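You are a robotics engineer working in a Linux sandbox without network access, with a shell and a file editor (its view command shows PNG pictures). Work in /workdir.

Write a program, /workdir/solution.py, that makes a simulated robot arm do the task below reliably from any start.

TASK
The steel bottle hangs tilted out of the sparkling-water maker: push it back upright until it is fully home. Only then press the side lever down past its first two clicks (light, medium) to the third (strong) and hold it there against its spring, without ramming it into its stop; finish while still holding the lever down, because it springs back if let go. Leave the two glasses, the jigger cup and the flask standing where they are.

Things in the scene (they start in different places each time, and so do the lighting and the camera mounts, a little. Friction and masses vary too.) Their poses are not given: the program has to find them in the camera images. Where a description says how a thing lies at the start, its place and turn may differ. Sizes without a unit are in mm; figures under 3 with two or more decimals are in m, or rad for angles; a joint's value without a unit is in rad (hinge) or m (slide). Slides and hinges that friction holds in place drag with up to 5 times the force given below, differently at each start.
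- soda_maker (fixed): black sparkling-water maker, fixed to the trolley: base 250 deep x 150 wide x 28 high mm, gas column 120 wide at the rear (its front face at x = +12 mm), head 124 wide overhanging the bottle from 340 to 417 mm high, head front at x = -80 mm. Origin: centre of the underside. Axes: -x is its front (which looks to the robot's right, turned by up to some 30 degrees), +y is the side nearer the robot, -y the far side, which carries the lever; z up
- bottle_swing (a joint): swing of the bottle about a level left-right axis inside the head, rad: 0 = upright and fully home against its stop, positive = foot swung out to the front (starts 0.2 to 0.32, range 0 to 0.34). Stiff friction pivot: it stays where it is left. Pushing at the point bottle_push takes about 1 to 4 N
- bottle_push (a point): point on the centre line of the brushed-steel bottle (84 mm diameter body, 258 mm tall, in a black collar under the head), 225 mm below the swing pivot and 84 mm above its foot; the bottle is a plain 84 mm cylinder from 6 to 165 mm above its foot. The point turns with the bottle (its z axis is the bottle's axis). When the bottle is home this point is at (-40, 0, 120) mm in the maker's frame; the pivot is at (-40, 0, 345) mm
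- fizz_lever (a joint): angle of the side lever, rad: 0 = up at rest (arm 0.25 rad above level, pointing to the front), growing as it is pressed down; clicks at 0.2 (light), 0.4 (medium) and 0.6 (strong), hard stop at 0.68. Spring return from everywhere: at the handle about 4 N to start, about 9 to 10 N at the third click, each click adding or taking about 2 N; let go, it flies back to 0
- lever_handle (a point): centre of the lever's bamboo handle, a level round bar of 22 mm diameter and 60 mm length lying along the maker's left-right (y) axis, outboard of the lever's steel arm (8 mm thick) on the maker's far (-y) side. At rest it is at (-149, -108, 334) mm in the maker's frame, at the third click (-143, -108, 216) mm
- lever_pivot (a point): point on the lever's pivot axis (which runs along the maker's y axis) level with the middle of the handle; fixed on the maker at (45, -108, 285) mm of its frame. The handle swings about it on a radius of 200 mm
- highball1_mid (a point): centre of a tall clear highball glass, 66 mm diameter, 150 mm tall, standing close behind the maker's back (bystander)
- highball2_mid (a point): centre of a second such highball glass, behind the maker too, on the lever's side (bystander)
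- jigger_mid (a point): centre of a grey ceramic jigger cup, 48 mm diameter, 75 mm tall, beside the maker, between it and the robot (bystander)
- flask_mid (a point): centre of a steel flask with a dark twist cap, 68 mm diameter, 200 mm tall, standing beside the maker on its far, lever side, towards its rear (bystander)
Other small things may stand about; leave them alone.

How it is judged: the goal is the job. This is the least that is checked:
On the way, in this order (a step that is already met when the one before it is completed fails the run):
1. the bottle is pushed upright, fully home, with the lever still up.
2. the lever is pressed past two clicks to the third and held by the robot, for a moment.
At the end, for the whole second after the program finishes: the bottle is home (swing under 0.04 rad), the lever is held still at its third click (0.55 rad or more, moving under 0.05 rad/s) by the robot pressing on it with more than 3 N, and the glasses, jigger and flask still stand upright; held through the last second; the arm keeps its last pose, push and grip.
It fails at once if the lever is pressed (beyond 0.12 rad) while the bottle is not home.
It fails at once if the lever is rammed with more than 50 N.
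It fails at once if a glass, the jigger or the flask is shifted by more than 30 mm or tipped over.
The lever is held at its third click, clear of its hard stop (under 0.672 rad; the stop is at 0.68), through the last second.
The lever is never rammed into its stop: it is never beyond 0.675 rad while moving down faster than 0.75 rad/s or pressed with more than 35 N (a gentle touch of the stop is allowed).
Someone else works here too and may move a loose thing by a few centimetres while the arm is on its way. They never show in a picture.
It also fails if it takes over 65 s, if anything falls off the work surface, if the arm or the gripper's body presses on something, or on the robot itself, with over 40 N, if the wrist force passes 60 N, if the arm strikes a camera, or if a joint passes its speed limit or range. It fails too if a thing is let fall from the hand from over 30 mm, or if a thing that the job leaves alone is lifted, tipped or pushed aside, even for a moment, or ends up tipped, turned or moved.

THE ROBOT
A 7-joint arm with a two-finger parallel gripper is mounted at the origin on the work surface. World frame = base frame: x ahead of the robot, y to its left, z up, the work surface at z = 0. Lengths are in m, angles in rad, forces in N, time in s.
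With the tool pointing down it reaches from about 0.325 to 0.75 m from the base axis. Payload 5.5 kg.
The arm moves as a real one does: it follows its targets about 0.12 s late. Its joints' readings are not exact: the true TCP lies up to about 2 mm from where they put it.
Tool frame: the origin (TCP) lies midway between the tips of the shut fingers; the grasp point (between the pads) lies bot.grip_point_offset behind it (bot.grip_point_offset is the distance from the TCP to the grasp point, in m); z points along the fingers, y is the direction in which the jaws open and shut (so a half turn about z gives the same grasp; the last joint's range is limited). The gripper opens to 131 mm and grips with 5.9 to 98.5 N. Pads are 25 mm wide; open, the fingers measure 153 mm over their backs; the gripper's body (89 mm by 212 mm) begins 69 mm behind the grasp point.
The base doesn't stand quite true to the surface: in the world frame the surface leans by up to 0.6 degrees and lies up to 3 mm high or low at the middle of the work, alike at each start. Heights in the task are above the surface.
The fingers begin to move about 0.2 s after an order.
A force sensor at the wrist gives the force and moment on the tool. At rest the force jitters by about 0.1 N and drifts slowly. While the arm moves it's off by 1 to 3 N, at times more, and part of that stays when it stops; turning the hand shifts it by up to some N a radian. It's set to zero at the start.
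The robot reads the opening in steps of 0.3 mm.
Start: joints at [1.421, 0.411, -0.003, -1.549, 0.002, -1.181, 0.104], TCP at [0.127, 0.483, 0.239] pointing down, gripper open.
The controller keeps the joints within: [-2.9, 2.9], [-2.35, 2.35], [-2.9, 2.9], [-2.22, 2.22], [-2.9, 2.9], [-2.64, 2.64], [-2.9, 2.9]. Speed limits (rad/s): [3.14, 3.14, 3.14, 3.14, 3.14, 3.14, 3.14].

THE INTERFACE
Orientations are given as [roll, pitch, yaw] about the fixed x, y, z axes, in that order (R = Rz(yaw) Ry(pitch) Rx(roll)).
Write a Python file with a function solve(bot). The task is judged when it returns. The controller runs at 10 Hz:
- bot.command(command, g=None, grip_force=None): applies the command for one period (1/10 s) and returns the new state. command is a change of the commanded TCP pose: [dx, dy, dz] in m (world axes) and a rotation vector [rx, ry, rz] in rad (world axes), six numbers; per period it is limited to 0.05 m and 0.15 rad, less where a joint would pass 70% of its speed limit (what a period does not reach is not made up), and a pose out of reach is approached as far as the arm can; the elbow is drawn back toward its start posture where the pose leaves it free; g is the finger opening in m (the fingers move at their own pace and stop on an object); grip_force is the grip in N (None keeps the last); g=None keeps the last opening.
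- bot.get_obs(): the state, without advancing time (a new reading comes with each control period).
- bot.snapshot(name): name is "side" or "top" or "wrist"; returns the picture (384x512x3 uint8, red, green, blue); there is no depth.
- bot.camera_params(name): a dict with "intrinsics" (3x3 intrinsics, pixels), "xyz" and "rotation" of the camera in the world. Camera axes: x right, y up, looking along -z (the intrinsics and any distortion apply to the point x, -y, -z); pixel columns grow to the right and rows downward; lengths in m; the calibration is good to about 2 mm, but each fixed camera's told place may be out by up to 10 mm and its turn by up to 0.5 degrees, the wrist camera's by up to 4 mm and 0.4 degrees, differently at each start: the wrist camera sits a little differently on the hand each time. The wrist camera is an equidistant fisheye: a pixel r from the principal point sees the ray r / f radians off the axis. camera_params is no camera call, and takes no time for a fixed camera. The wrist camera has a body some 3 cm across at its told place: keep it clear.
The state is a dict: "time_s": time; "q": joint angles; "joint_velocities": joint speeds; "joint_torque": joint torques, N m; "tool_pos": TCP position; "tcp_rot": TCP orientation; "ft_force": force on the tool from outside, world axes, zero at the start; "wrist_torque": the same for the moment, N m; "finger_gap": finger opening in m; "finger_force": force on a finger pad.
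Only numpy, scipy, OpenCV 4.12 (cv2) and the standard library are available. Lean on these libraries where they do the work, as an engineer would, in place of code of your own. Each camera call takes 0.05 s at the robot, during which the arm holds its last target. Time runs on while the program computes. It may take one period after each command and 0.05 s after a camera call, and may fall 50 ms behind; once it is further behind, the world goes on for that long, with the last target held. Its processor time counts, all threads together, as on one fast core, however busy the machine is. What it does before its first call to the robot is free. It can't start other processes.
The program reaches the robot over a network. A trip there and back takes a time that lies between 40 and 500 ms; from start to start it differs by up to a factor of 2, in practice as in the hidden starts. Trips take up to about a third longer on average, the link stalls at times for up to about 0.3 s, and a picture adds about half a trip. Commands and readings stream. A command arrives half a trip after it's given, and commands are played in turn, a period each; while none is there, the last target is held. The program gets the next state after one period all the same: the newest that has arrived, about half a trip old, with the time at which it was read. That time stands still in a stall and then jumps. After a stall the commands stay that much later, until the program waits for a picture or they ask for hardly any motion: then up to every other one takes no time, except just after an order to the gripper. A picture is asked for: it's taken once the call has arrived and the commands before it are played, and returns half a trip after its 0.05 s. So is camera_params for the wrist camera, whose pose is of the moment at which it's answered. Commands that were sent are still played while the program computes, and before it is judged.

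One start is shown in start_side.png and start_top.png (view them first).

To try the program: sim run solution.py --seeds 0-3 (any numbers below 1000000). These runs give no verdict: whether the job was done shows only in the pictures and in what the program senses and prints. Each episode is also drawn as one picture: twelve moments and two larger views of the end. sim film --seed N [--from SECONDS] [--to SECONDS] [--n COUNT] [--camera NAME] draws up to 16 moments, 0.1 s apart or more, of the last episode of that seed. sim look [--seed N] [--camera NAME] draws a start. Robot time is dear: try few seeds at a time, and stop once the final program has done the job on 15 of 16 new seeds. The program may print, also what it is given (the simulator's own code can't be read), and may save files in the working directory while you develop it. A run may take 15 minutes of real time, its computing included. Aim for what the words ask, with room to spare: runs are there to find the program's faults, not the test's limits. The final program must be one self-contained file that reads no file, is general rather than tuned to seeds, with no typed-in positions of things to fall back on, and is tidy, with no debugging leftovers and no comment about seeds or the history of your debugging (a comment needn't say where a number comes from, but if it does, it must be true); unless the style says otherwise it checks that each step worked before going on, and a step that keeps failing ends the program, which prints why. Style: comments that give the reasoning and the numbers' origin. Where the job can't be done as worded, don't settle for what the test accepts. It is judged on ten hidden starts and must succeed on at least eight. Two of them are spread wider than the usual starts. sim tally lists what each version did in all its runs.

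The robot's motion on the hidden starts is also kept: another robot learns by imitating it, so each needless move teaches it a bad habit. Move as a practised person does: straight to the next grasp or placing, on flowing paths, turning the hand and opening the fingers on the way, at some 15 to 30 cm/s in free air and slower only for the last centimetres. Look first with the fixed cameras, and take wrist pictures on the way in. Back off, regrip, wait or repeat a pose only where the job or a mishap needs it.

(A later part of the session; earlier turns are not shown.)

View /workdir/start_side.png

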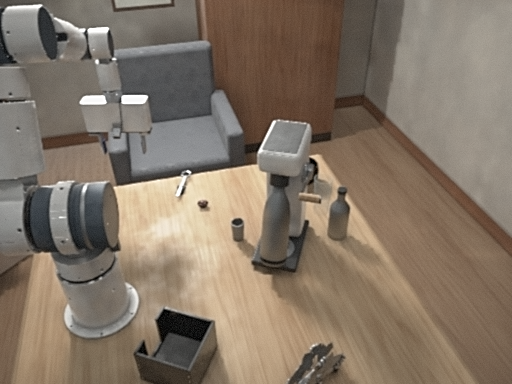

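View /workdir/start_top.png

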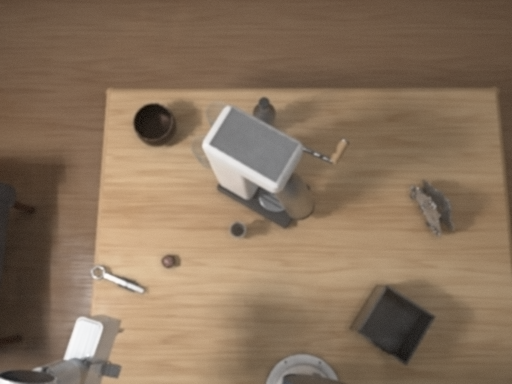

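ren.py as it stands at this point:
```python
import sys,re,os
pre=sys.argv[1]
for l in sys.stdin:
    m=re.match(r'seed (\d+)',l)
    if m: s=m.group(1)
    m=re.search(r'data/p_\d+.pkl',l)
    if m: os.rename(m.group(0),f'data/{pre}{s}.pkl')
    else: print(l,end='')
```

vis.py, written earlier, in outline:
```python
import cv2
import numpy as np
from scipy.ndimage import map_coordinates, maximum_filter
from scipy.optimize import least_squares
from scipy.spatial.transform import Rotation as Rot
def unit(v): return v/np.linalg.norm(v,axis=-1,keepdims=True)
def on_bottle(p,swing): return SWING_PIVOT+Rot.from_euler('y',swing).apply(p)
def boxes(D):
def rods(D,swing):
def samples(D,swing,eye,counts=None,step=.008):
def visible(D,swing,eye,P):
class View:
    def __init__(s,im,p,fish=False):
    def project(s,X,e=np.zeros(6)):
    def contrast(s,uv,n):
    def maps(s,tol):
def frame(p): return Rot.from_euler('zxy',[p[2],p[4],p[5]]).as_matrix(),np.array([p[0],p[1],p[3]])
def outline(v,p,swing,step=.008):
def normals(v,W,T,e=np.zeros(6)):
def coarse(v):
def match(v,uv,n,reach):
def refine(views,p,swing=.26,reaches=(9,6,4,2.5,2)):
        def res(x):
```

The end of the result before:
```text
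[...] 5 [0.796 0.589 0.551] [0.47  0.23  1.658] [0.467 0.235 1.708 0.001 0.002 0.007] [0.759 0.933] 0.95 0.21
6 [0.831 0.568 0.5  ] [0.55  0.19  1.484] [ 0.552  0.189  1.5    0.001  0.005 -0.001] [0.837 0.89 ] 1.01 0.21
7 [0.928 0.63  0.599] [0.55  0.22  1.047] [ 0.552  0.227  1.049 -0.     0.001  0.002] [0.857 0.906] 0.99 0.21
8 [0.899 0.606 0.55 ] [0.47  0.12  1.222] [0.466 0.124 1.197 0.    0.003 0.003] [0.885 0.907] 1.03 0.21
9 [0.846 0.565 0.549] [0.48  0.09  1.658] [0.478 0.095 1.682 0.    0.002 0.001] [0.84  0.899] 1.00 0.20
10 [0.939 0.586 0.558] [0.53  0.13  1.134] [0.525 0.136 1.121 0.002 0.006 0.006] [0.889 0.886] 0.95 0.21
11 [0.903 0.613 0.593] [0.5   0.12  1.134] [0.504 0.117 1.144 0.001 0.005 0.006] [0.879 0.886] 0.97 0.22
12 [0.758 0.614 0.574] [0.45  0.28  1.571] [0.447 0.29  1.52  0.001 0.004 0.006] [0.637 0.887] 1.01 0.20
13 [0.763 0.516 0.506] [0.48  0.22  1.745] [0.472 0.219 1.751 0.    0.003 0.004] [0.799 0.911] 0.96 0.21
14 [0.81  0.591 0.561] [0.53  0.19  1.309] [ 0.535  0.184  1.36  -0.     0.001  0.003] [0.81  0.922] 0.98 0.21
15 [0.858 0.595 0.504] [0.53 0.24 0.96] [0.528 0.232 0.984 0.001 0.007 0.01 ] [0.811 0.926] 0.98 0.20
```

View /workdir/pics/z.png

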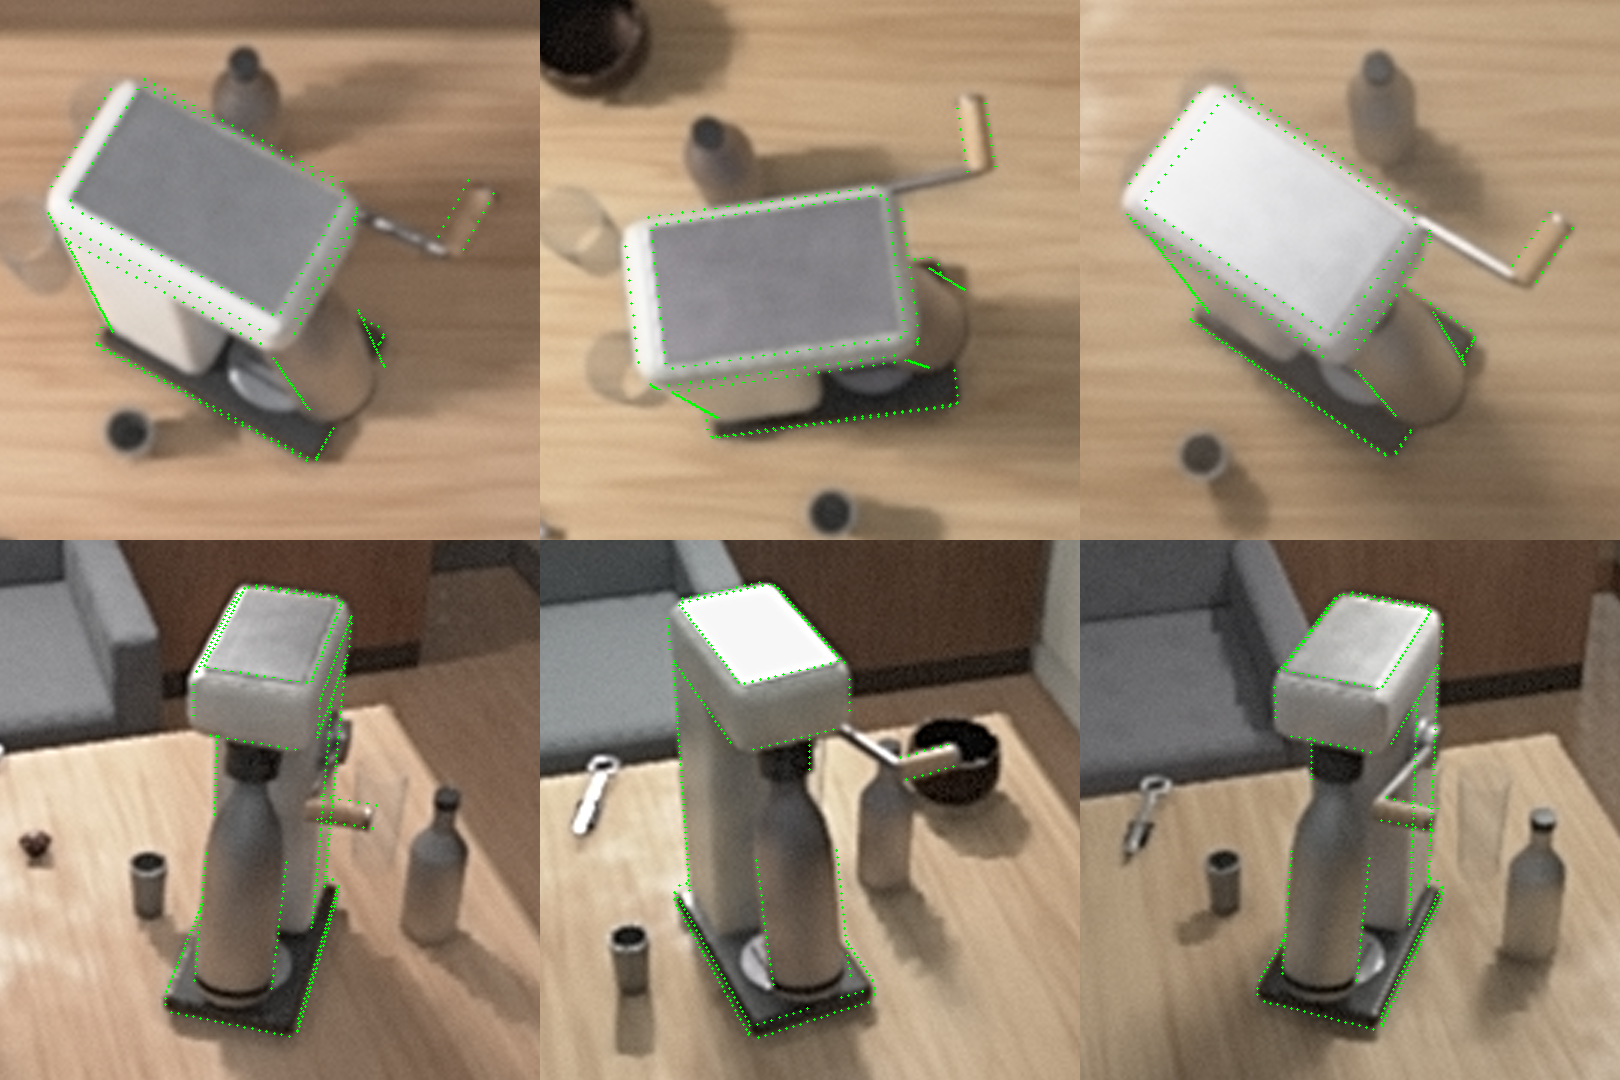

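```bash
cd /workdir; cat vis.py > probe2.py; cat >> probe2.py <<'E'
import pickle,time
from scipy.interpolate import CubicSpline
def solve(bot):
    log=[];pics=[]
    o=bot.get_obs(); S=dict(p=o['tool_pos'].copy(),R=Rot.from_euler('xyz',o['tcp_rot']),o=o,tag='')
    def snap(n):
        im=bot.snapshot(n);p=bot.camera_params(n);pics.append((n,im,p,bot.get_obs(),S['tag']));return View(im,p,n=='wrist')
    def step(p,R,g=None):
        S['o']=bot.command(np.r_[p-S['p'],(R*S['R'].inv()).as_rotvec()],g=g);S['p'],S['R']=p,R
        log.append((S['tag'],p,R.as_rotvec(),S['o']))
    def move(pts,R,v,g=None):
        pts=np.vstack([S['p'],pts]);s=np.r_[0,np.cumsum(np.linalg.norm(np.diff(pts,axis=0),axis=1))];c=CubicSpline(s/s[-1],pts,bc_type='natural')
        R0=S['R'];rv=(R*R0.inv()).as_rotvec();n=int(s[-1]/v*10)+3
        for u in np.arange(1,n+1)/n:
            u=u*u*(3-2*u);step(c(u),Rot.from_rotvec(rv*u)*R0,g);g=None
    def wait(n):
        for _ in range(n): step(S['p'],S['R'])
    try:
        V=[snap('top'),snap('side')];x,_=refine(V,coarse(V[0])[0][1]);print(x[:6])
        M=Rot.from_euler('z',x[2]);W=lambda p:M.apply(p)+[x[0],x[1],0]
        H=lambda t:M*Rot.from_euler('xy',[np.pi,-t])
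        S['tag']='transit'
        move(W([[.1,.22,.42],[-.1,.17,.42],[-.24,.06,.27]]),H(.7),.2,0.0);wait(4);snap('wrist')
        move(W([[-.2,0,.125]]),H(.7),.15);wait(5);S['tag']='pre';snap('wrist');snap('side');snap('top')
        f0=S['o']['ft_force'];S['tag']='push';a=.40
        off=.0125*np.array([np.cos(.7),0,np.sin(.7)])
        move(W([on_bottle([-.042,0,-.235],a)-off]),H(.7),.1)
        while a>-.06 and np.linalg.norm(S['o']['ft_force']-f0)<22:
            a-=(.004 if a>.06 else .0005)/.235;step(W(on_bottle([-.042,0,-.235],a)-off),H(.7))
        wait(4);snap('wrist')
        dx=M.inv().apply(S['o']['tool_pos']-W(on_bottle([-.042,0,-.235],0)-off))[0];print('dx',dx)
        S['tag']='up'
        move(W([[-.17,-.01,.16],[-.25,-.06,.3],[-.21,-.1,.375],[-.149+dx,-.108,.37]]),H(0),.15);wait(5);snap('wrist');snap('side');snap('top')
        f0=S['o']['ft_force'];S['tag']='press';a=-.12
        while a<.62 and np.linalg.norm(S['o']['ft_force']-f0)<22:
            a+=.01;step(W([.045+dx-.2*np.cos(.25-max(a,0)),-.108,.296+.2*np.sin(.25-a)]),H(0))
        wait(6);snap('wrist');snap('side');snap('top')
    finally:
        fn='data/p_%d.pkl'%time.time_ns();print(fn);pickle.dump((log,pics,x),open(fn,'wb'))
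E
sim run probe2.py --seeds 6 | python3 ren.py r; ls pics
```

```text
seed 6: ran (29.62 s, 1.07 s of it while the program computed)
  peaks (forces smoothed over 0.04 s; joint_speed as a share of its limit): {'wrist_N': 31.34, 'joint_speed': 0.38}
  printed:
    [ 5.52069498e-01  1.88653869e-01  1.50012253e+00  5.06870493e-04
      5.16223807e-03 -9.53743454e-04]
    dx -0.0036594027661975416
seed 6 drawn, picture: /workdir/pics/film_17_6.png
1 run
film_17_6.png
look_1.png
look_2.png
look_3.png
look_4.png
look_5.png
m_side.png
m_top.png
z.png
```

View /workdir/pics/film_17_6.png

```bash
cd /workdir; python3 - <<'E'
from vis import *
import pickle
np.set_printoptions(precision=1,suppress=True,linewidth=200)
log,pics,x=pickle.load(open('data/r6.pkl','rb'))
M=Rot.from_euler('z',x[2]).inv();o0=np.r_[x[:2],0]
for i,(tag,p,r,o) in enumerate(log):
    if tag in('push','press') or i%4==0: print(tag,'%.2f'%o['time_s'],M.apply(p-o0)*1e3,M.apply(o['tool_pos']-o0)*1e3,M.apply(o['ft_force']),M.apply(o['wrist_torque'])*10)
t=[draw(View(im,p,True),x,np.zeros(6),.26 if tag in('transit','pre') else 0,2,0) for n,im,p,o,tag in pics if n=='wrist']
cv2.imwrite('pics/z.png',np.vstack([np.hstack(t[:2]),np.hstack(t[3:5])]))
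E
```

View /workdir/pics/z.png

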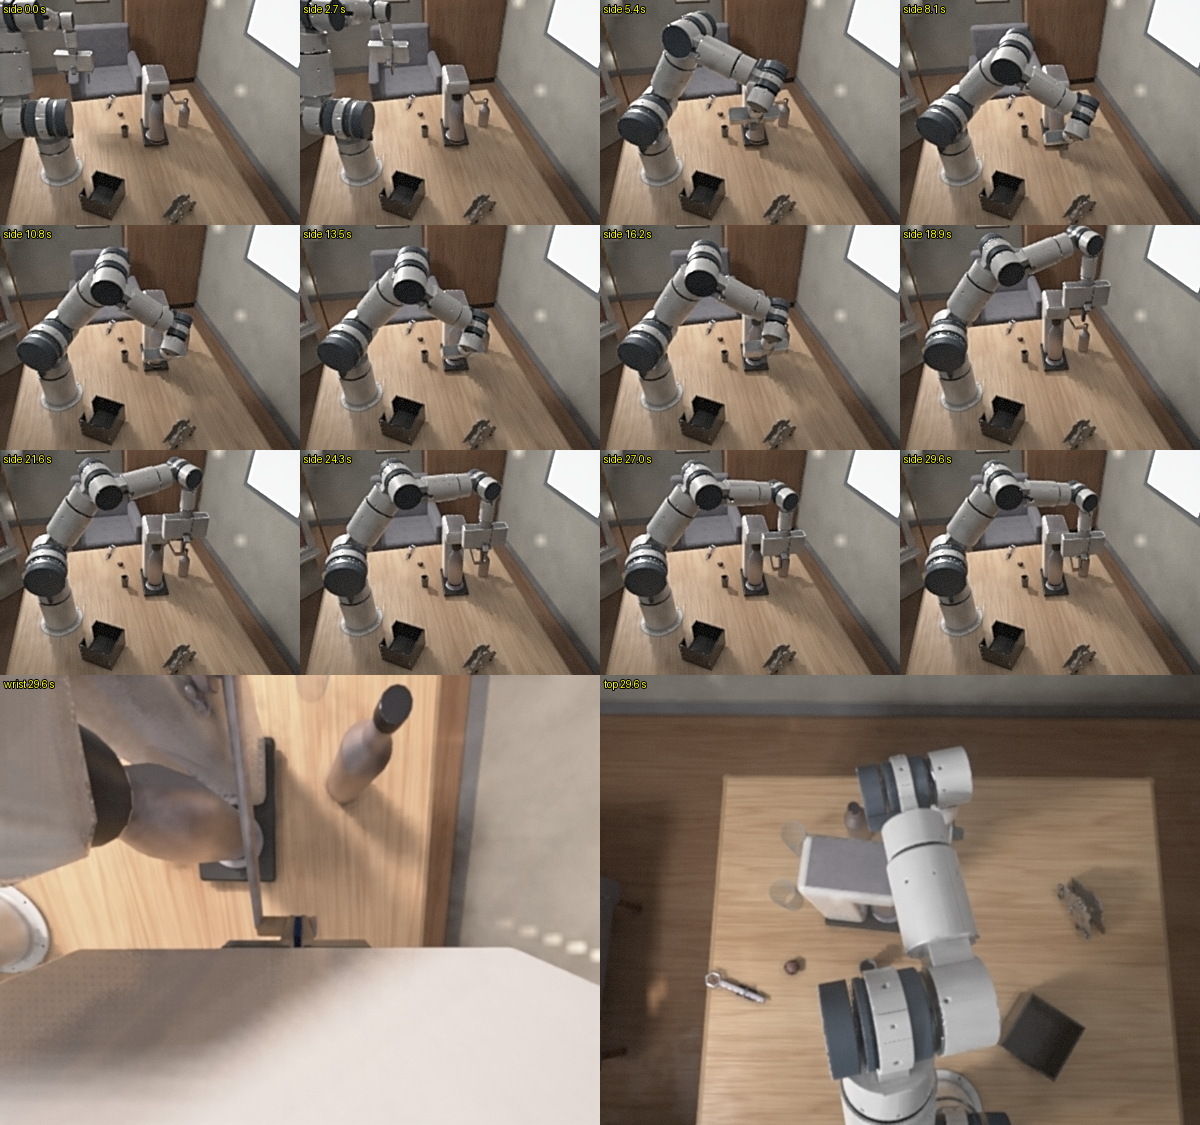

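```text
transit 1.57 [263.9 444.4 239.2] [264.3 445.5 238.3] [-0.1 -0.1  0.2] [-0.1  0.1  0. ]
transit 1.95 [254.4 419.1 259.5] [262.8 436.7 246.5] [ 0.1  0.6 -1.5] [0.3 0.3 0. ]
transit 2.36 [233.2 367.2 301.4] [246.3 397.2 276.6] [0.9 1.2 0.2] [0.  0.5 0.1]
transit 2.76 [197.  301.  354.8] [217.2 338.  323.5] [ 0.2  0.  -1.3] [ 0.1  1.4 -0.1]
transit 3.17 [135.3 239.  404.7] [170.1 270.2 378.5] [ 2.2 -0.3  0.8] [0.1 2.3 0.1]
transit 3.56 [ 36.7 200.9 434. ] [ 94.1 218.6 420.5] [-1.6  0.2 -0.7] [-0.1  3.3 -0. ]
transit 3.96 [-74.7 177.6 428.2] [-15.1 190.  438.4] [ 1.  -1.7 -1.2] [ 0.2  5.3 -0.1]
transit 4.36 [-154.8  142.8  385.6] [-115.9  165.1  416.6] [ 1.7 -0.3  1.5] [0.5 6.4 0.2]
transit 4.76 [-202.6  102.2  329.7] [-182.3  126.1  364.5] [-0.9 -1.5  1.2] [0.2 7.3 0. ]
transit 5.16 [-230.2   71.5  286.3] [-220.1   89.5  311.6] [ 0.1 -0.8  0.1] [-0.1  8.1 -0.1]
transit 5.56 [-240.   60.  270.] [-237.2   63.6  277. ] [-0.9 -0.6  1.2] [-0.1  8.6 -0. ]
transit 5.96 [-240.   60.  270.] [-240.4   58.1  268.5] [0.2 0.2 0.2] [-0.   8.4  0.1]
transit 6.67 [-231.    46.5  237.3] [-238.4   55.3  264.7] [-0.4  0.7  0.7] [0.2 8.  0.2]
transit 7.08 [-213.2   19.8  172.8] [-225.3   33.   209.4] [0.2 1.2 1.4] [0.  8.3 0. ]
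transit 7.47 [-200.7    1.   127.4] [-208.4    8.5  148.2] [-1.1 -1.5 -0.2] [-0.3  8.4  0.1]
transit 7.88 [-200.   -0.  125.] [-198.2   -1.9  125.5] [ 0.2 -0.4  1.4] [-0.6  7.7 -0.3]
push 8.90 [-197.9    0.   126.2] [-200.3   -1.1  125.2] [0.1 0.2 0.5] [0.  8.2 0.2]
push 9.01 [-192.9   -0.   129.2] [-200.1   -1.1  125.3] [ 0.2 -0.1  0.7] [0.  8.3 0. ]
push 9.11 [-186.9   -0.   132.7] [-198.1   -1.   126.2] [ 0.1  0.4 -0.1] [-0.1  8.4  0. ]
push 9.21 [-181.9   -0.   135.6] [-195.5   -1.1  128.8] [-1.2 -0.1  0.5] [ 0.1  8.5 -0. ]
push 9.31 [-179.8   -0.   136.9] [-191.1   -1.1  132.2] [-0.2 -1.   1.1] [ 0.1  8.2 -0. ]
push 9.42 [-176.3   -0.   134.7] [-184.8   -1.   135.4] [ 0.2 -0.8 -0.1] [ 0.1  8.  -0. ]
push 9.52 [-172.9   -0.   132.5] [-181.2   -1.2  136.8] [-0.2  0.3  0.7] [-0.1  7.9 -0. ]
push 9.61 [-169.4   -0.   130.5] [-178.7   -1.2  135.3] [-0.4 -0.   0.8] [-0.1  8.2 -0. ]
push 9.71 [-165.8    0.   128.5] [-174.9   -1.   133.4] [0.1 0.5 0.2] [0.2 8.3 0.2]
push 9.81 [-162.3   -0.   126.5] [-170.9   -1.2  131.6] [-0.3 -0.2  0.9] [0.1 8.3 0.1]
push 9.90 [-158.7    0.   124.6] [-167.6   -1.4  129.9] [0.9 0.3 0.7] [0.  8.1 0.1]
push 10.02 [-155.1    0.   122.8] [-163.3   -1.5  127.9] [0.2 0.3 0.4] [-0.   8.2  0.1]
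push 10.11 [-151.4    0.   121. ] [-160.    -1.6  126.3] [0.2 0.3 1. ] [-0.   8.3  0. ]
push 10.21 [-147.7   -0.   119.3] [-156.6   -1.6  124.6] [-4.2  1.   3.8] [0.9 9.4 0.8]
push 10.31 [-144.     0.   117.7] [-153.5   -1.8  123. ] [-2.6  0.4  2.4] [0.9 8.7 0.9]
push 10.41 [-140.2    0.   116.1] [-149.6   -1.9  121.3] [-2.9  1.6  1.4] [ 0.8 10.5  0.7]
push 10.48 [-136.5    0.   114.6] [-146.4   -1.9  119.7] [-1.1 -0.1  2.6] [-0.5  8.  -0.3]
push 10.61 [-132.7   -0.   113.2] [-141.4   -1.8  117.3] [-3.  -1.1  3. ] [-1.7  7.5 -1.5]
push 10.71 [-128.8    0.   111.8] [-137.8   -1.8  115.7] [-3.2 -2.7  2.6] [-3.5  7.9 -3.2]
push 10.81 [-125.    -0.   110.5] [-135.2   -1.8  114.4] [-3.2 -1.5  2.7] [-2.8  7.9 -2.6]
push 10.90 [-121.1   -0.   109.2] [-132.    -1.7  113. ] [-3.4 -2.2  4. ] [-3.8  8.4 -3.6]
push 11.01 [-117.3    0.   108. ] [-127.6   -1.7  111.5] [-2.5 -2.6  3.4] [-4.9  8.7 -4.6]
push 11.10 [-113.3    0.   106.9] [-124.1   -1.7  110.4] [-3.1 -2.5  3.1] [-5.6  9.4 -5. ]
push 11.21 [-109.4   -0.   105.9] [-120.    -1.6  109. ] [-3.4 -3.9  2.9] [-6.1 10.  -5.6]
push 11.31 [-105.5    0.   104.9] [-116.    -1.6  107.8] [-3.6 -4.   2.6] [-6.7 10.3 -6.4]
push 11.42 [-105.     0.   104.7] [-111.8   -1.7  106.7] [-3.  -3.5  2.8] [-6.8 10.3 -6.3]
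push 11.52 [-104.5   -0.   104.6] [-107.9   -1.5  105.5] [-3.5 -4.1  3.3] [-6.9 10.9 -6.3]
push 11.61 [-104.    -0.   104.5] [-105.4   -1.6  105. ] [-3.1 -4.5  2.3] [-7.9 11.7 -7.2]
push 11.71 [-103.5   -0.   104.4] [-105.1   -1.6  104.8] [-3.8 -4.3  3.4] [-6.9 10.3 -6.5]
push 11.81 [-103.    -0.   104.3] [-104.5   -1.5  104.6] [-3.8 -3.9  3.3] [-6.8 10.7 -6.2]
push 11.91 [-102.5    0.   104.2] [-104.    -1.5  104.4] [-3.8 -3.8  3.3] [-6.5 10.2 -6.2]
push 12.02 [-102.    -0.   104.1] [-103.4   -1.5  104.3] [-3.7 -3.4  3.5] [-6.3  9.8 -6. ]
push 12.10 [-101.5   -0.   103.9] [-103.1   -1.4  104.1] [-3.8 -3.1  3.2] [-5.9 10.3 -5.5]
push 12.21 [-101.     0.   103.8] [-102.5   -1.4  103.9] [-3.7 -3.3  3.4] [-6.2 10.3 -5.7]
push 12.22 [-100.5   -0.   103.7] [-102.3   -1.4  103.9] [-3.7 -3.4  3.3] [-6.3 10.1 -5.8]
push 12.41 [-100.    -0.   103.6] [-101.3   -1.3  103.6] [-3.9 -3.2  3.4] [-6.3 10.4 -5.8]
push 12.52 [-99.5  -0.  103.5] [-100.9   -1.3  103.5] [-3.9 -3.5  3.2] [-6.3 10.5 -5.7]
push 12.61 [-99.   -0.  103.4] [-100.7   -1.3  103.4] [-4.3 -3.7  3.6] [-6.3 10.  -5.8]
push 12.71 [-98.5  -0.  103.3] [-100.1   -1.3  103.3] [-3.9 -3.1  3.4] [-6.3 10.3 -5.7]
push 12.81 [-98.   -0.  103.2] [-99.6  -1.2 103.1] [-3.9 -3.2  3.3] [-6.  10.3 -5.7]
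push 12.90 [-97.5  -0.  103.1] [-99.1  -1.2 103. ] [-3.6 -3.2  3.3] [-6.2  9.9 -5.6]
push 13.01 [-97.  -0. 103.] [-98.6  -1.2 102.8] [-3.9 -3.2  3. ] [-6.  10.2 -5.3]
push 13.11 [-96.6  -0.  102.9] [-98.1  -1.1 102.6] [-3.9 -3.4  3.4] [-5.9 10.  -5.5]
push 13.21 [-96.1  -0.  102.8] [-97.6  -1.1 102.5] [-3.6 -3.7  3.2] [-6.   9.9 -5.5]
push 13.31 [-95.6  -0.  102.7] [-97.1  -1.  102.3] [-4.3 -3.4  3.1] [-6.  10.3 -5.4]
push 13.41 [-95.1  -0.  102.6] [-96.6  -1.  102.2] [-4.  -3.2  3.5] [-6.   9.6 -5.5]
push 13.52 [-94.6   0.  102.5] [-96.1  -1.  102. ] [-3.7 -3.3  3. ] [-5.8 10.1 -5.3]
push 13.60 [-94.1   0.  102.4] [-95.8  -1.  101.9] [-5.1 -3.2  4.3] [-5.5 10.6 -5.2]
push 13.70 [-93.6   0.  102.3] [-95.7  -1.  101.8] [-6.7 -2.7  5.9] [-4.8 10.4 -4.2]
push 13.81 [-93.1   0.  102.2] [-95.6  -1.  101.7] [-8.3 -2.4  7.8] [-3.8 10.3 -3.5]
push 13.91 [-92.6   0.  102.1] [-95.6  -1.  101.6] [-10.   -1.8   9.5] [-2.9 10.4 -2.6]
push 14.01 [-92.1  -0.  102. ] [-95.5  -1.1 101.5] [-11.4  -1.4  11. ] [-2.1 10.3 -2. ]
push 14.11 [-91.6  -0.  101.9] [-95.4  -1.1 101.3] [-12.8  -0.9  12.4] [-1.5 11.1 -1.2]
push 14.22 [-91.1   0.  101.9] [-95.4  -1.1 101.2] [-14.4  -0.6  14.3] [-0.7 11.  -0.4]
push 14.31 [-90.6   0.  101.8] [-95.3  -1.2 101. ] [-15.5  -0.3  14.9] [-0.2 12.1  0. ]
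push 14.41 [-90.1  -0.  101.7] [-95.3  -1.2 100.9] [-17.2   0.3  16.8] [ 0.7 11.8  0.9]
push 14.52 [-90.1  -0.  101.7] [-95.3  -1.2 100.7] [-18.8   0.2  17.6] [ 0.9 13.6  1.1]
push 14.59 [-90.1  -0.  101.7] [-95.2  -1.3 100.7] [-19.8   0.5  18.7] [ 1.8 13.6  1.9]
push 14.59 [-90.1  -0.  101.7] [-95.2  -1.3 100.7] [-19.8   0.5  18.7] [ 1.8 13.6  1.9]
push 14.59 [-90.1  -0.  101.7] [-95.2  -1.3 100.7] [-19.8   0.5  18.7] [ 1.8 13.6  1.9]
up 15.39 [-94.2  -0.4 104.5] [-95.1  -1.3 100.5] [-22.9   1.4  21.7] [ 3.3 14.2  3.2]
up 15.80 [-123.7   -3.3  124.7] [-97.5   2.7 107.5] [0.3 0.6 0.5] [0.4 7.3 0.6]
up 16.20 [-172.7  -10.5  162.3] [-143.9   -6.4  139.9] [-1.9 -0.1  0.7] [0.1 7.1 0.1]
up 16.60 [-224.7  -27.3  219. ] [-197.7  -17.7  186.5] [-1.2 -0.5 -0.5] [0.2 6.  0.2]
up 16.99 [-250.   -56.5  292.3] [-243.9  -38.4  249.8] [-2.2  1.2 -0.4] [ 0.4  4.9 -0. ]
up 17.40 [-229.5  -90.7  361.5] [-251.9  -68.4  324.6] [ 1.5  1.6 -2.2] [1.2 4.1 0.1]
up 17.79 [-183.3 -105.3  376.4] [-219.7  -97.6  377.2] [ 0.3 -0.5  0.7] [-0.1  1.5 -0.1]
up 18.18 [-154.  -107.9  370.3] [-174.2 -106.9  378.2] [-1.5 -0.4  0.2] [-0.   0.  -0.1]
up 18.59 [-152.7 -108.   370. ] [-153.4 -109.1  370.5] [ 0.2 -0.1  0.2] [ 0.2 -0.1  0. ]
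press 19.66 [-152.4 -108.   366.5] [-152.9 -109.3  370.5] [0.  0.  0.2] [-0.   0.1  0.1]
press 19.77 [-152.4 -108.   364.6] [-153.  -109.2  370.4] [-0.3 -0.2  0.6] [-0.2  0.  -0. ]
press 19.86 [-152.4 -108.   362.7] [-152.3 -109.7  367.5] [ 0.  -1.  -0.6] [-0.1  0.2 -0.1]
press 19.97 [-152.4 -108.   360.8] [-151.3 -109.3  363.4] [0.6 0.1 0.1] [ 0.1 -0.5 -0. ]
press 20.07 [-152.4 -108.   358.9] [-152.6 -109.4  360.9] [ 0.2 -0.1  0.4] [0.1 0.2 0.1]
press 20.15 [-152.4 -108.   357. ] [-152.6 -109.3  359. ] [0.6 0.  0.6] [-0.1 -0.1  0.1]
press 20.15 [-152.4 -108.   355.1] [-152.6 -109.3  359. ] [0.6 0.  0.6] [-0.1 -0.1  0.1]
press 20.38 [-152.4 -108.   353.2] [-152.5 -109.1  356.6] [ 0.2  0.3 -0.1] [ 0.   0.  -0.1]
press 20.47 [-152.4 -108.   351.3] [-152.6 -109.1  356.8] [0.2 0.1 0.6] [ 0.2  0.2 -0. ]
press 20.57 [-152.4 -108.   349.3] [-152.5 -109.3  355.8] [-0.2 -0.3  1.2] [-0.1  0.2 -0. ]
press 20.67 [-152.4 -108.   347.4] [-152.8 -109.1  353.9] [0.  0.3 0.1] [-0.   0.2 -0. ]
press 20.77 [-152.4 -108.   345.5] [-152.6 -109.1  352. ] [-0.1  0.2  0.6] [ 0.   0.1 -0. ]
press 20.88 [-152.9 -108.   343.5] [-152.5 -109.1  350. ] [-0.2  0.3  0.5] [-0.   0.2 -0. ]
press 20.98 [-153.4 -108.   341.6] [-152.6 -109.1  348.1] [0.5 0.4 0.3] [-0.1  0.1 -0.1]
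press 21.07 [-153.8 -108.   339.6] [-152.6 -109.1  346.3] [-0.1  0.1  0. ] [ 0.  -0.  -0.1]
press 21.17 [-154.3 -108.   337.7] [-152.8 -109.2  344.5] [0.4 0.7 3.7] [ 1.8 -1.  -0.1]
press 21.27 [-154.7 -108.   335.7] [-153.3 -109.2  343. ] [0.9 1.1 4.7] [ 2.8 -0.5  0. ]
press 21.37 [-155.1 -108.   333.8] [-153.8 -109.1  341.1] [0.1 1.  5.6] [ 2.8  0.7 -0.1]
press 21.47 [-155.4 -108.   331.8] [-154.4 -109.1  339.1] [-0.2  1.   6.5] [ 3.2  1.4 -0.1]
press 21.57 [-155.8 -108.   329.8] [-154.8 -109.1  337.3] [-1.1  1.7  6.8] [ 3.6  2.1 -0.1]
press 21.67 [-156.1 -108.   327.9] [-155.4 -109.1  335.4] [-0.6  1.7  7. ] [ 3.9  2.6 -0. ]
press 21.77 [-156.4 -108.   325.9] [-155.8 -109.   333.5] [-1.   1.9  7.8] [ 4.1  3.3 -0. ]
press 21.88 [-156.7 -108.   323.9] [-156.3 -109.   331.3] [-1.3  1.6  7.7] [ 4.1  3.8 -0.1]
press 21.96 [-157.  -108.   321.9] [-156.8 -109.   329.7] [-0.8  1.9  6.7] [ 4.2  4.2 -0.1]
press 22.07 [-157.2 -108.   319.9] [-157.3 -109.   327.5] [-1.7  2.   6.5] [ 4.2  4.6 -0. ]
press 22.17 [-157.5 -108.   318. ] [-157.7 -108.9  325.5] [-2.1  1.8  5.5] [ 4.1  4.8 -0.1]
press 22.27 [-157.7 -108.   316. ] [-158.1 -108.9  323.5] [-2.2  2.   5.2] [ 4.   4.9 -0. ]
press 22.38 [-157.8 -108.   314. ] [-158.5 -108.9  321.3] [-2.7  1.8  4.5] [ 4.5  5.9 -0. ]
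press 22.47 [-158. -108.  312.] [-158.8 -108.9  319.5] [-2.3  2.1  4. ] [ 5.2  7.1 -0.1]
press 22.56 [-158.2 -108.   310. ] [-159.1 -108.9  317.8] [-3.3  2.6  4. ] [ 5.7  8.3 -0.1]
press 22.68 [-158.3 -108.   308. ] [-158.6 -109.3  315.7] [-2.6  1.6  3.5] [ 3.6  8.2 -0. ]
press 22.77 [-158.4 -108.   306. ] [-158.6 -109.3  314.1] [-3.4  1.3  4.1] [3.  8.6 0.2]
press 22.88 [-158.5 -108.   304. ] [-158.7 -109.4  312.2] [-3.   1.2  4.5] [2.7 9.4 0. ]
press 22.97 [-158.6 -108.   302. ] [-158.9 -109.4  310.6] [-3.7  1.2  4.9] [ 2.7 10.3 -0. ]
press 23.06 [-158.6 -108.   300. ] [-159.1 -109.3  309.1] [-4.7  1.4  5.2] [ 3.  11.3  0. ]
press 23.17 [-158.6 -108.   298. ] [-159.3 -109.3  307.3] [-5.2  1.9  5.6] [ 3.7 12.1  0.2]
press 23.27 [-158.7 -108.   296. ] [-159.5 -109.3  305.5] [-5.1  1.6  6.1] [ 4.2 12.8 -0.1]
press 23.37 [-158.6 -108.   294. ] [-159.7 -109.3  303.3] [-5.   2.5  6.9] [ 4.5 12.9  0. ]
press 23.48 [-158.6 -108.   292. ] [-159.9 -109.3  301.3] [-5.1  2.   8.3] [ 5.  13.5 -0. ]
press 23.57 [-158.6 -108.   290. ] [-160.  -109.3  299.6] [-5.4  2.2  8.6] [ 5.6 14.   0. ]
press 23.66 [-158.5 -108.   288. ] [-160.2 -109.3  297.8] [-5.9  2.1  8.9] [ 5.8 14.5  0.1]
press 23.76 [-158.4 -108.   286. ] [-160.3 -109.3  295.8] [-6.4  2.6  8.6] [ 6.2 15.   0.1]
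press 23.87 [-158.3 -108.   284. ] [-160.4 -109.3  293.7] [-5.8  3.   9.3] [ 6.4 15.7 -0.1]
press 23.97 [-158.2 -108.   282. ] [-160.5 -109.2  291.7] [-6.8  2.3  8.4] [ 6.3 16.4  0.1]
press 24.07 [-158. -108.  280.] [-160.5 -109.2  289.4] [-6.8  2.2  8.3] [ 6.1 17.2  0. ]
press 24.17 [-157.8 -108.   278. ] [-160.6 -109.2  287.5] [-7.4  2.6  8. ] [ 5.8 17.9  0. ]
press 24.27 [-157.7 -108.   276. ] [-160.1 -109.3  285.4] [-6.2  1.6  6.9] [ 4.3 15.2  0. ]
press 24.37 [-157.5 -108.   274. ] [-159.5 -109.5  283.3] [-5.5  1.1  6.7] [ 3.3 14.  -0.1]
press 24.47 [-157.2 -108.   272.1] [-159.  -109.5  281.2] [-5.3  1.5  5.6] [ 2.5 13.  -0. ]
press 24.57 [-157.  -108.   270.1] [-158.6 -109.6  279.2] [-4.9  0.7  5.8] [ 1.9 12.1  0.1]
press 24.67 [-156.7 -108.   268.1] [-158.2 -109.6  277.1] [-4.1  1.   5.1] [ 1.6 11.7  0.1]
press 24.75 [-156.4 -108.   266.1] [-158.  -109.6  275.4] [-4.7  1.2  5.4] [ 1.7 11.5  0.1]
press 24.87 [-156.1 -108.   264.1] [-157.8 -109.6  273.1] [-4.7  0.7  5.2] [ 1.6 12.   0. ]
press 24.96 [-155.8 -108.   262.2] [-157.7 -109.6  271.4] [-4.9  0.4  5.7] [ 1.8 12.4  0.1]
press 25.07 [-155.4 -108.   260.2] [-157.5 -109.6  269.1] [-4.7  0.7  6.4] [ 2.4 13.1  0.1]
press 25.17 [-155.1 -108.   258.2] [-157.4 -109.6  267.4] [-4.7  0.8  6.7] [ 2.9 13.5  0.1]
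press 25.27 [-154.7 -108.   256.3] [-157.2 -109.6  265.4] [-5.8  1.4  7.7] [ 3.4 14.2  0.1]
press 25.36 [-154.3 -108.   254.3] [-157.  -109.6  263.8] [-5.6  1.8  8.3] [ 3.7 14.6 -0. ]
press 25.46 [-153.8 -108.   252.4] [-156.8 -109.6  262. ] [-5.9  1.6  8.9] [ 4.2 15.2  0. ]
press 25.57 [-153.4 -108.   250.4] [-156.6 -109.6  259.9] [-6.7  1.5  8.9] [ 4.8 15.8  0.1]
press 25.66 [-152.9 -108.   248.5] [-156.4 -109.6  258.2] [-6.8  2.1  8.9] [ 5.  16.3  0. ]
press 25.77 [-152.4 -108.   246.5] [-156.1 -109.6  256. ] [-6.8  2.1  9.9] [ 5.2 16.9  0. ]
press 25.87 [-151.9 -108.   244.6] [-155.8 -109.6  254.2] [-7.3  2.1  9.7] [ 5.2 17.7 -0.1]
press 25.97 [-151.4 -108.   242.7] [-155.5 -109.6  252.2] [-7.7  2.1  9.5] [ 5.2 18.4 -0.2]
press 26.01 [-150.9 -108.   240.7] [-155.3 -109.6  251.4] [-7.8  2.3  9.4] [ 5.1 18.7 -0.2]
press 26.17 [-150.3 -108.   238.8] [-154.7 -109.6  248.2] [-8.1  1.7  8.1] [ 4.7 19.4  0. ]
press 26.27 [-149.7 -108.   236.9] [-153.9 -109.7  246.2] [-7.6  0.8  7.8] [ 3.4 17.6  0. ]
press 26.38 [-149.1 -108.   235. ] [-152.9 -109.8  244. ] [-6.2  1.4  6.5] [ 2.6 16.2  0. ]
press 26.46 [-148.5 -108.   233.1] [-152.2 -109.8  242.3] [-6.1  1.   6.8] [ 2.2 15.4  0.1]
press 26.57 [-147.9 -108.   231.2] [-151.3 -109.9  240. ] [-5.9  0.5  6.7] [ 1.6 14.5  0.1]
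press 26.65 [-147.2 -108.   229.3] [-150.7 -109.9  238.5] [-5.3  0.4  6.1] [ 1.4 14.1  0.1]
press 26.77 [-146.5 -108.   227.4] [-149.9 -109.9  236.3] [-5.3  0.3  7. ] [ 1.2 13.9  0.1]
press 26.88 [-145.8 -108.   225.5] [-149.3 -109.9  234.2] [-5.9  0.5  6.8] [ 1.3 14.2  0.2]
press 26.98 [-145.1 -108.   223.7] [-148.7 -109.9  232.4] [-5.7  0.6  6.4] [ 1.5 14.8  0.1]
press 27.07 [-145.1 -108.   223.7] [-148.3 -109.9  230.7] [-6.3  0.9  7.2] [ 1.8 15.4  0. ]
press 27.17 [-145.1 -108.   223.7] [-147.8 -109.9  228.9] [-6.3  0.4  7.8] [ 2.1 16.1 -0.1]
press 27.26 [-145.1 -108.   223.7] [-147.3 -109.9  227.3] [-6.9  1.   8.4] [ 2.  16.8  0.2]
press 27.36 [-145.1 -108.   223.7] [-147.  -109.9  226.5] [-6.9  0.8  8.3] [ 1.7 16.9  0. ]
press 27.48 [-145.1 -108.   223.7] [-147.1 -109.9  226.5] [-6.7  0.9  8.5] [ 1.9 16.9 -0. ]
press 27.56 [-145.1 -108.   223.7] [-147.1 -109.9  226.5] [-6.6  0.8  8.5] [ 1.6 16.8  0. ]
/workdir/vis.py:36: RuntimeWarning: invalid value encountered in sqrt
  P.append(c+r*(s*v+sg*np.sqrt(1-s*s)*np.cross(t,v))); T.append(np.tile(t,(n,1))); I+= [i]*n
/workdir/vis.py:115: RuntimeWarning: invalid value encountered in cast
  for u in uv: cv2.circle(im,tuple(np.rint((u+.5)*f-.5).astype(int).tolist()),1,(0,255,0),-1)
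Traceback (most recent call last):
  File "<stdin>", line 8, in <module>
  File "/workdir/vis.py", line 115, in draw
    for u in uv: cv2.circle(im,tuple(np.rint((u+.5)*f-.5).astype(int).tolist()),1,(0,255,0),-1)
                 ~~~~~~~~~~^^^^^^^^^^^^^^^^^^^^^^^^^^^^^^^^^^^^^^^^^^^^^^^^^^^^^^^^^^^^^^^^^^^^
cv2.error: OpenCV(4.12.0) :-1: error: (-5:Bad argument) in function 'circle'
> Overload resolution failed:
>  - Can't parse 'center'. Sequence item with index 0 has a wrong type
>  - Can't parse 'center'. Sequence item with index 0 has a wrong type
```

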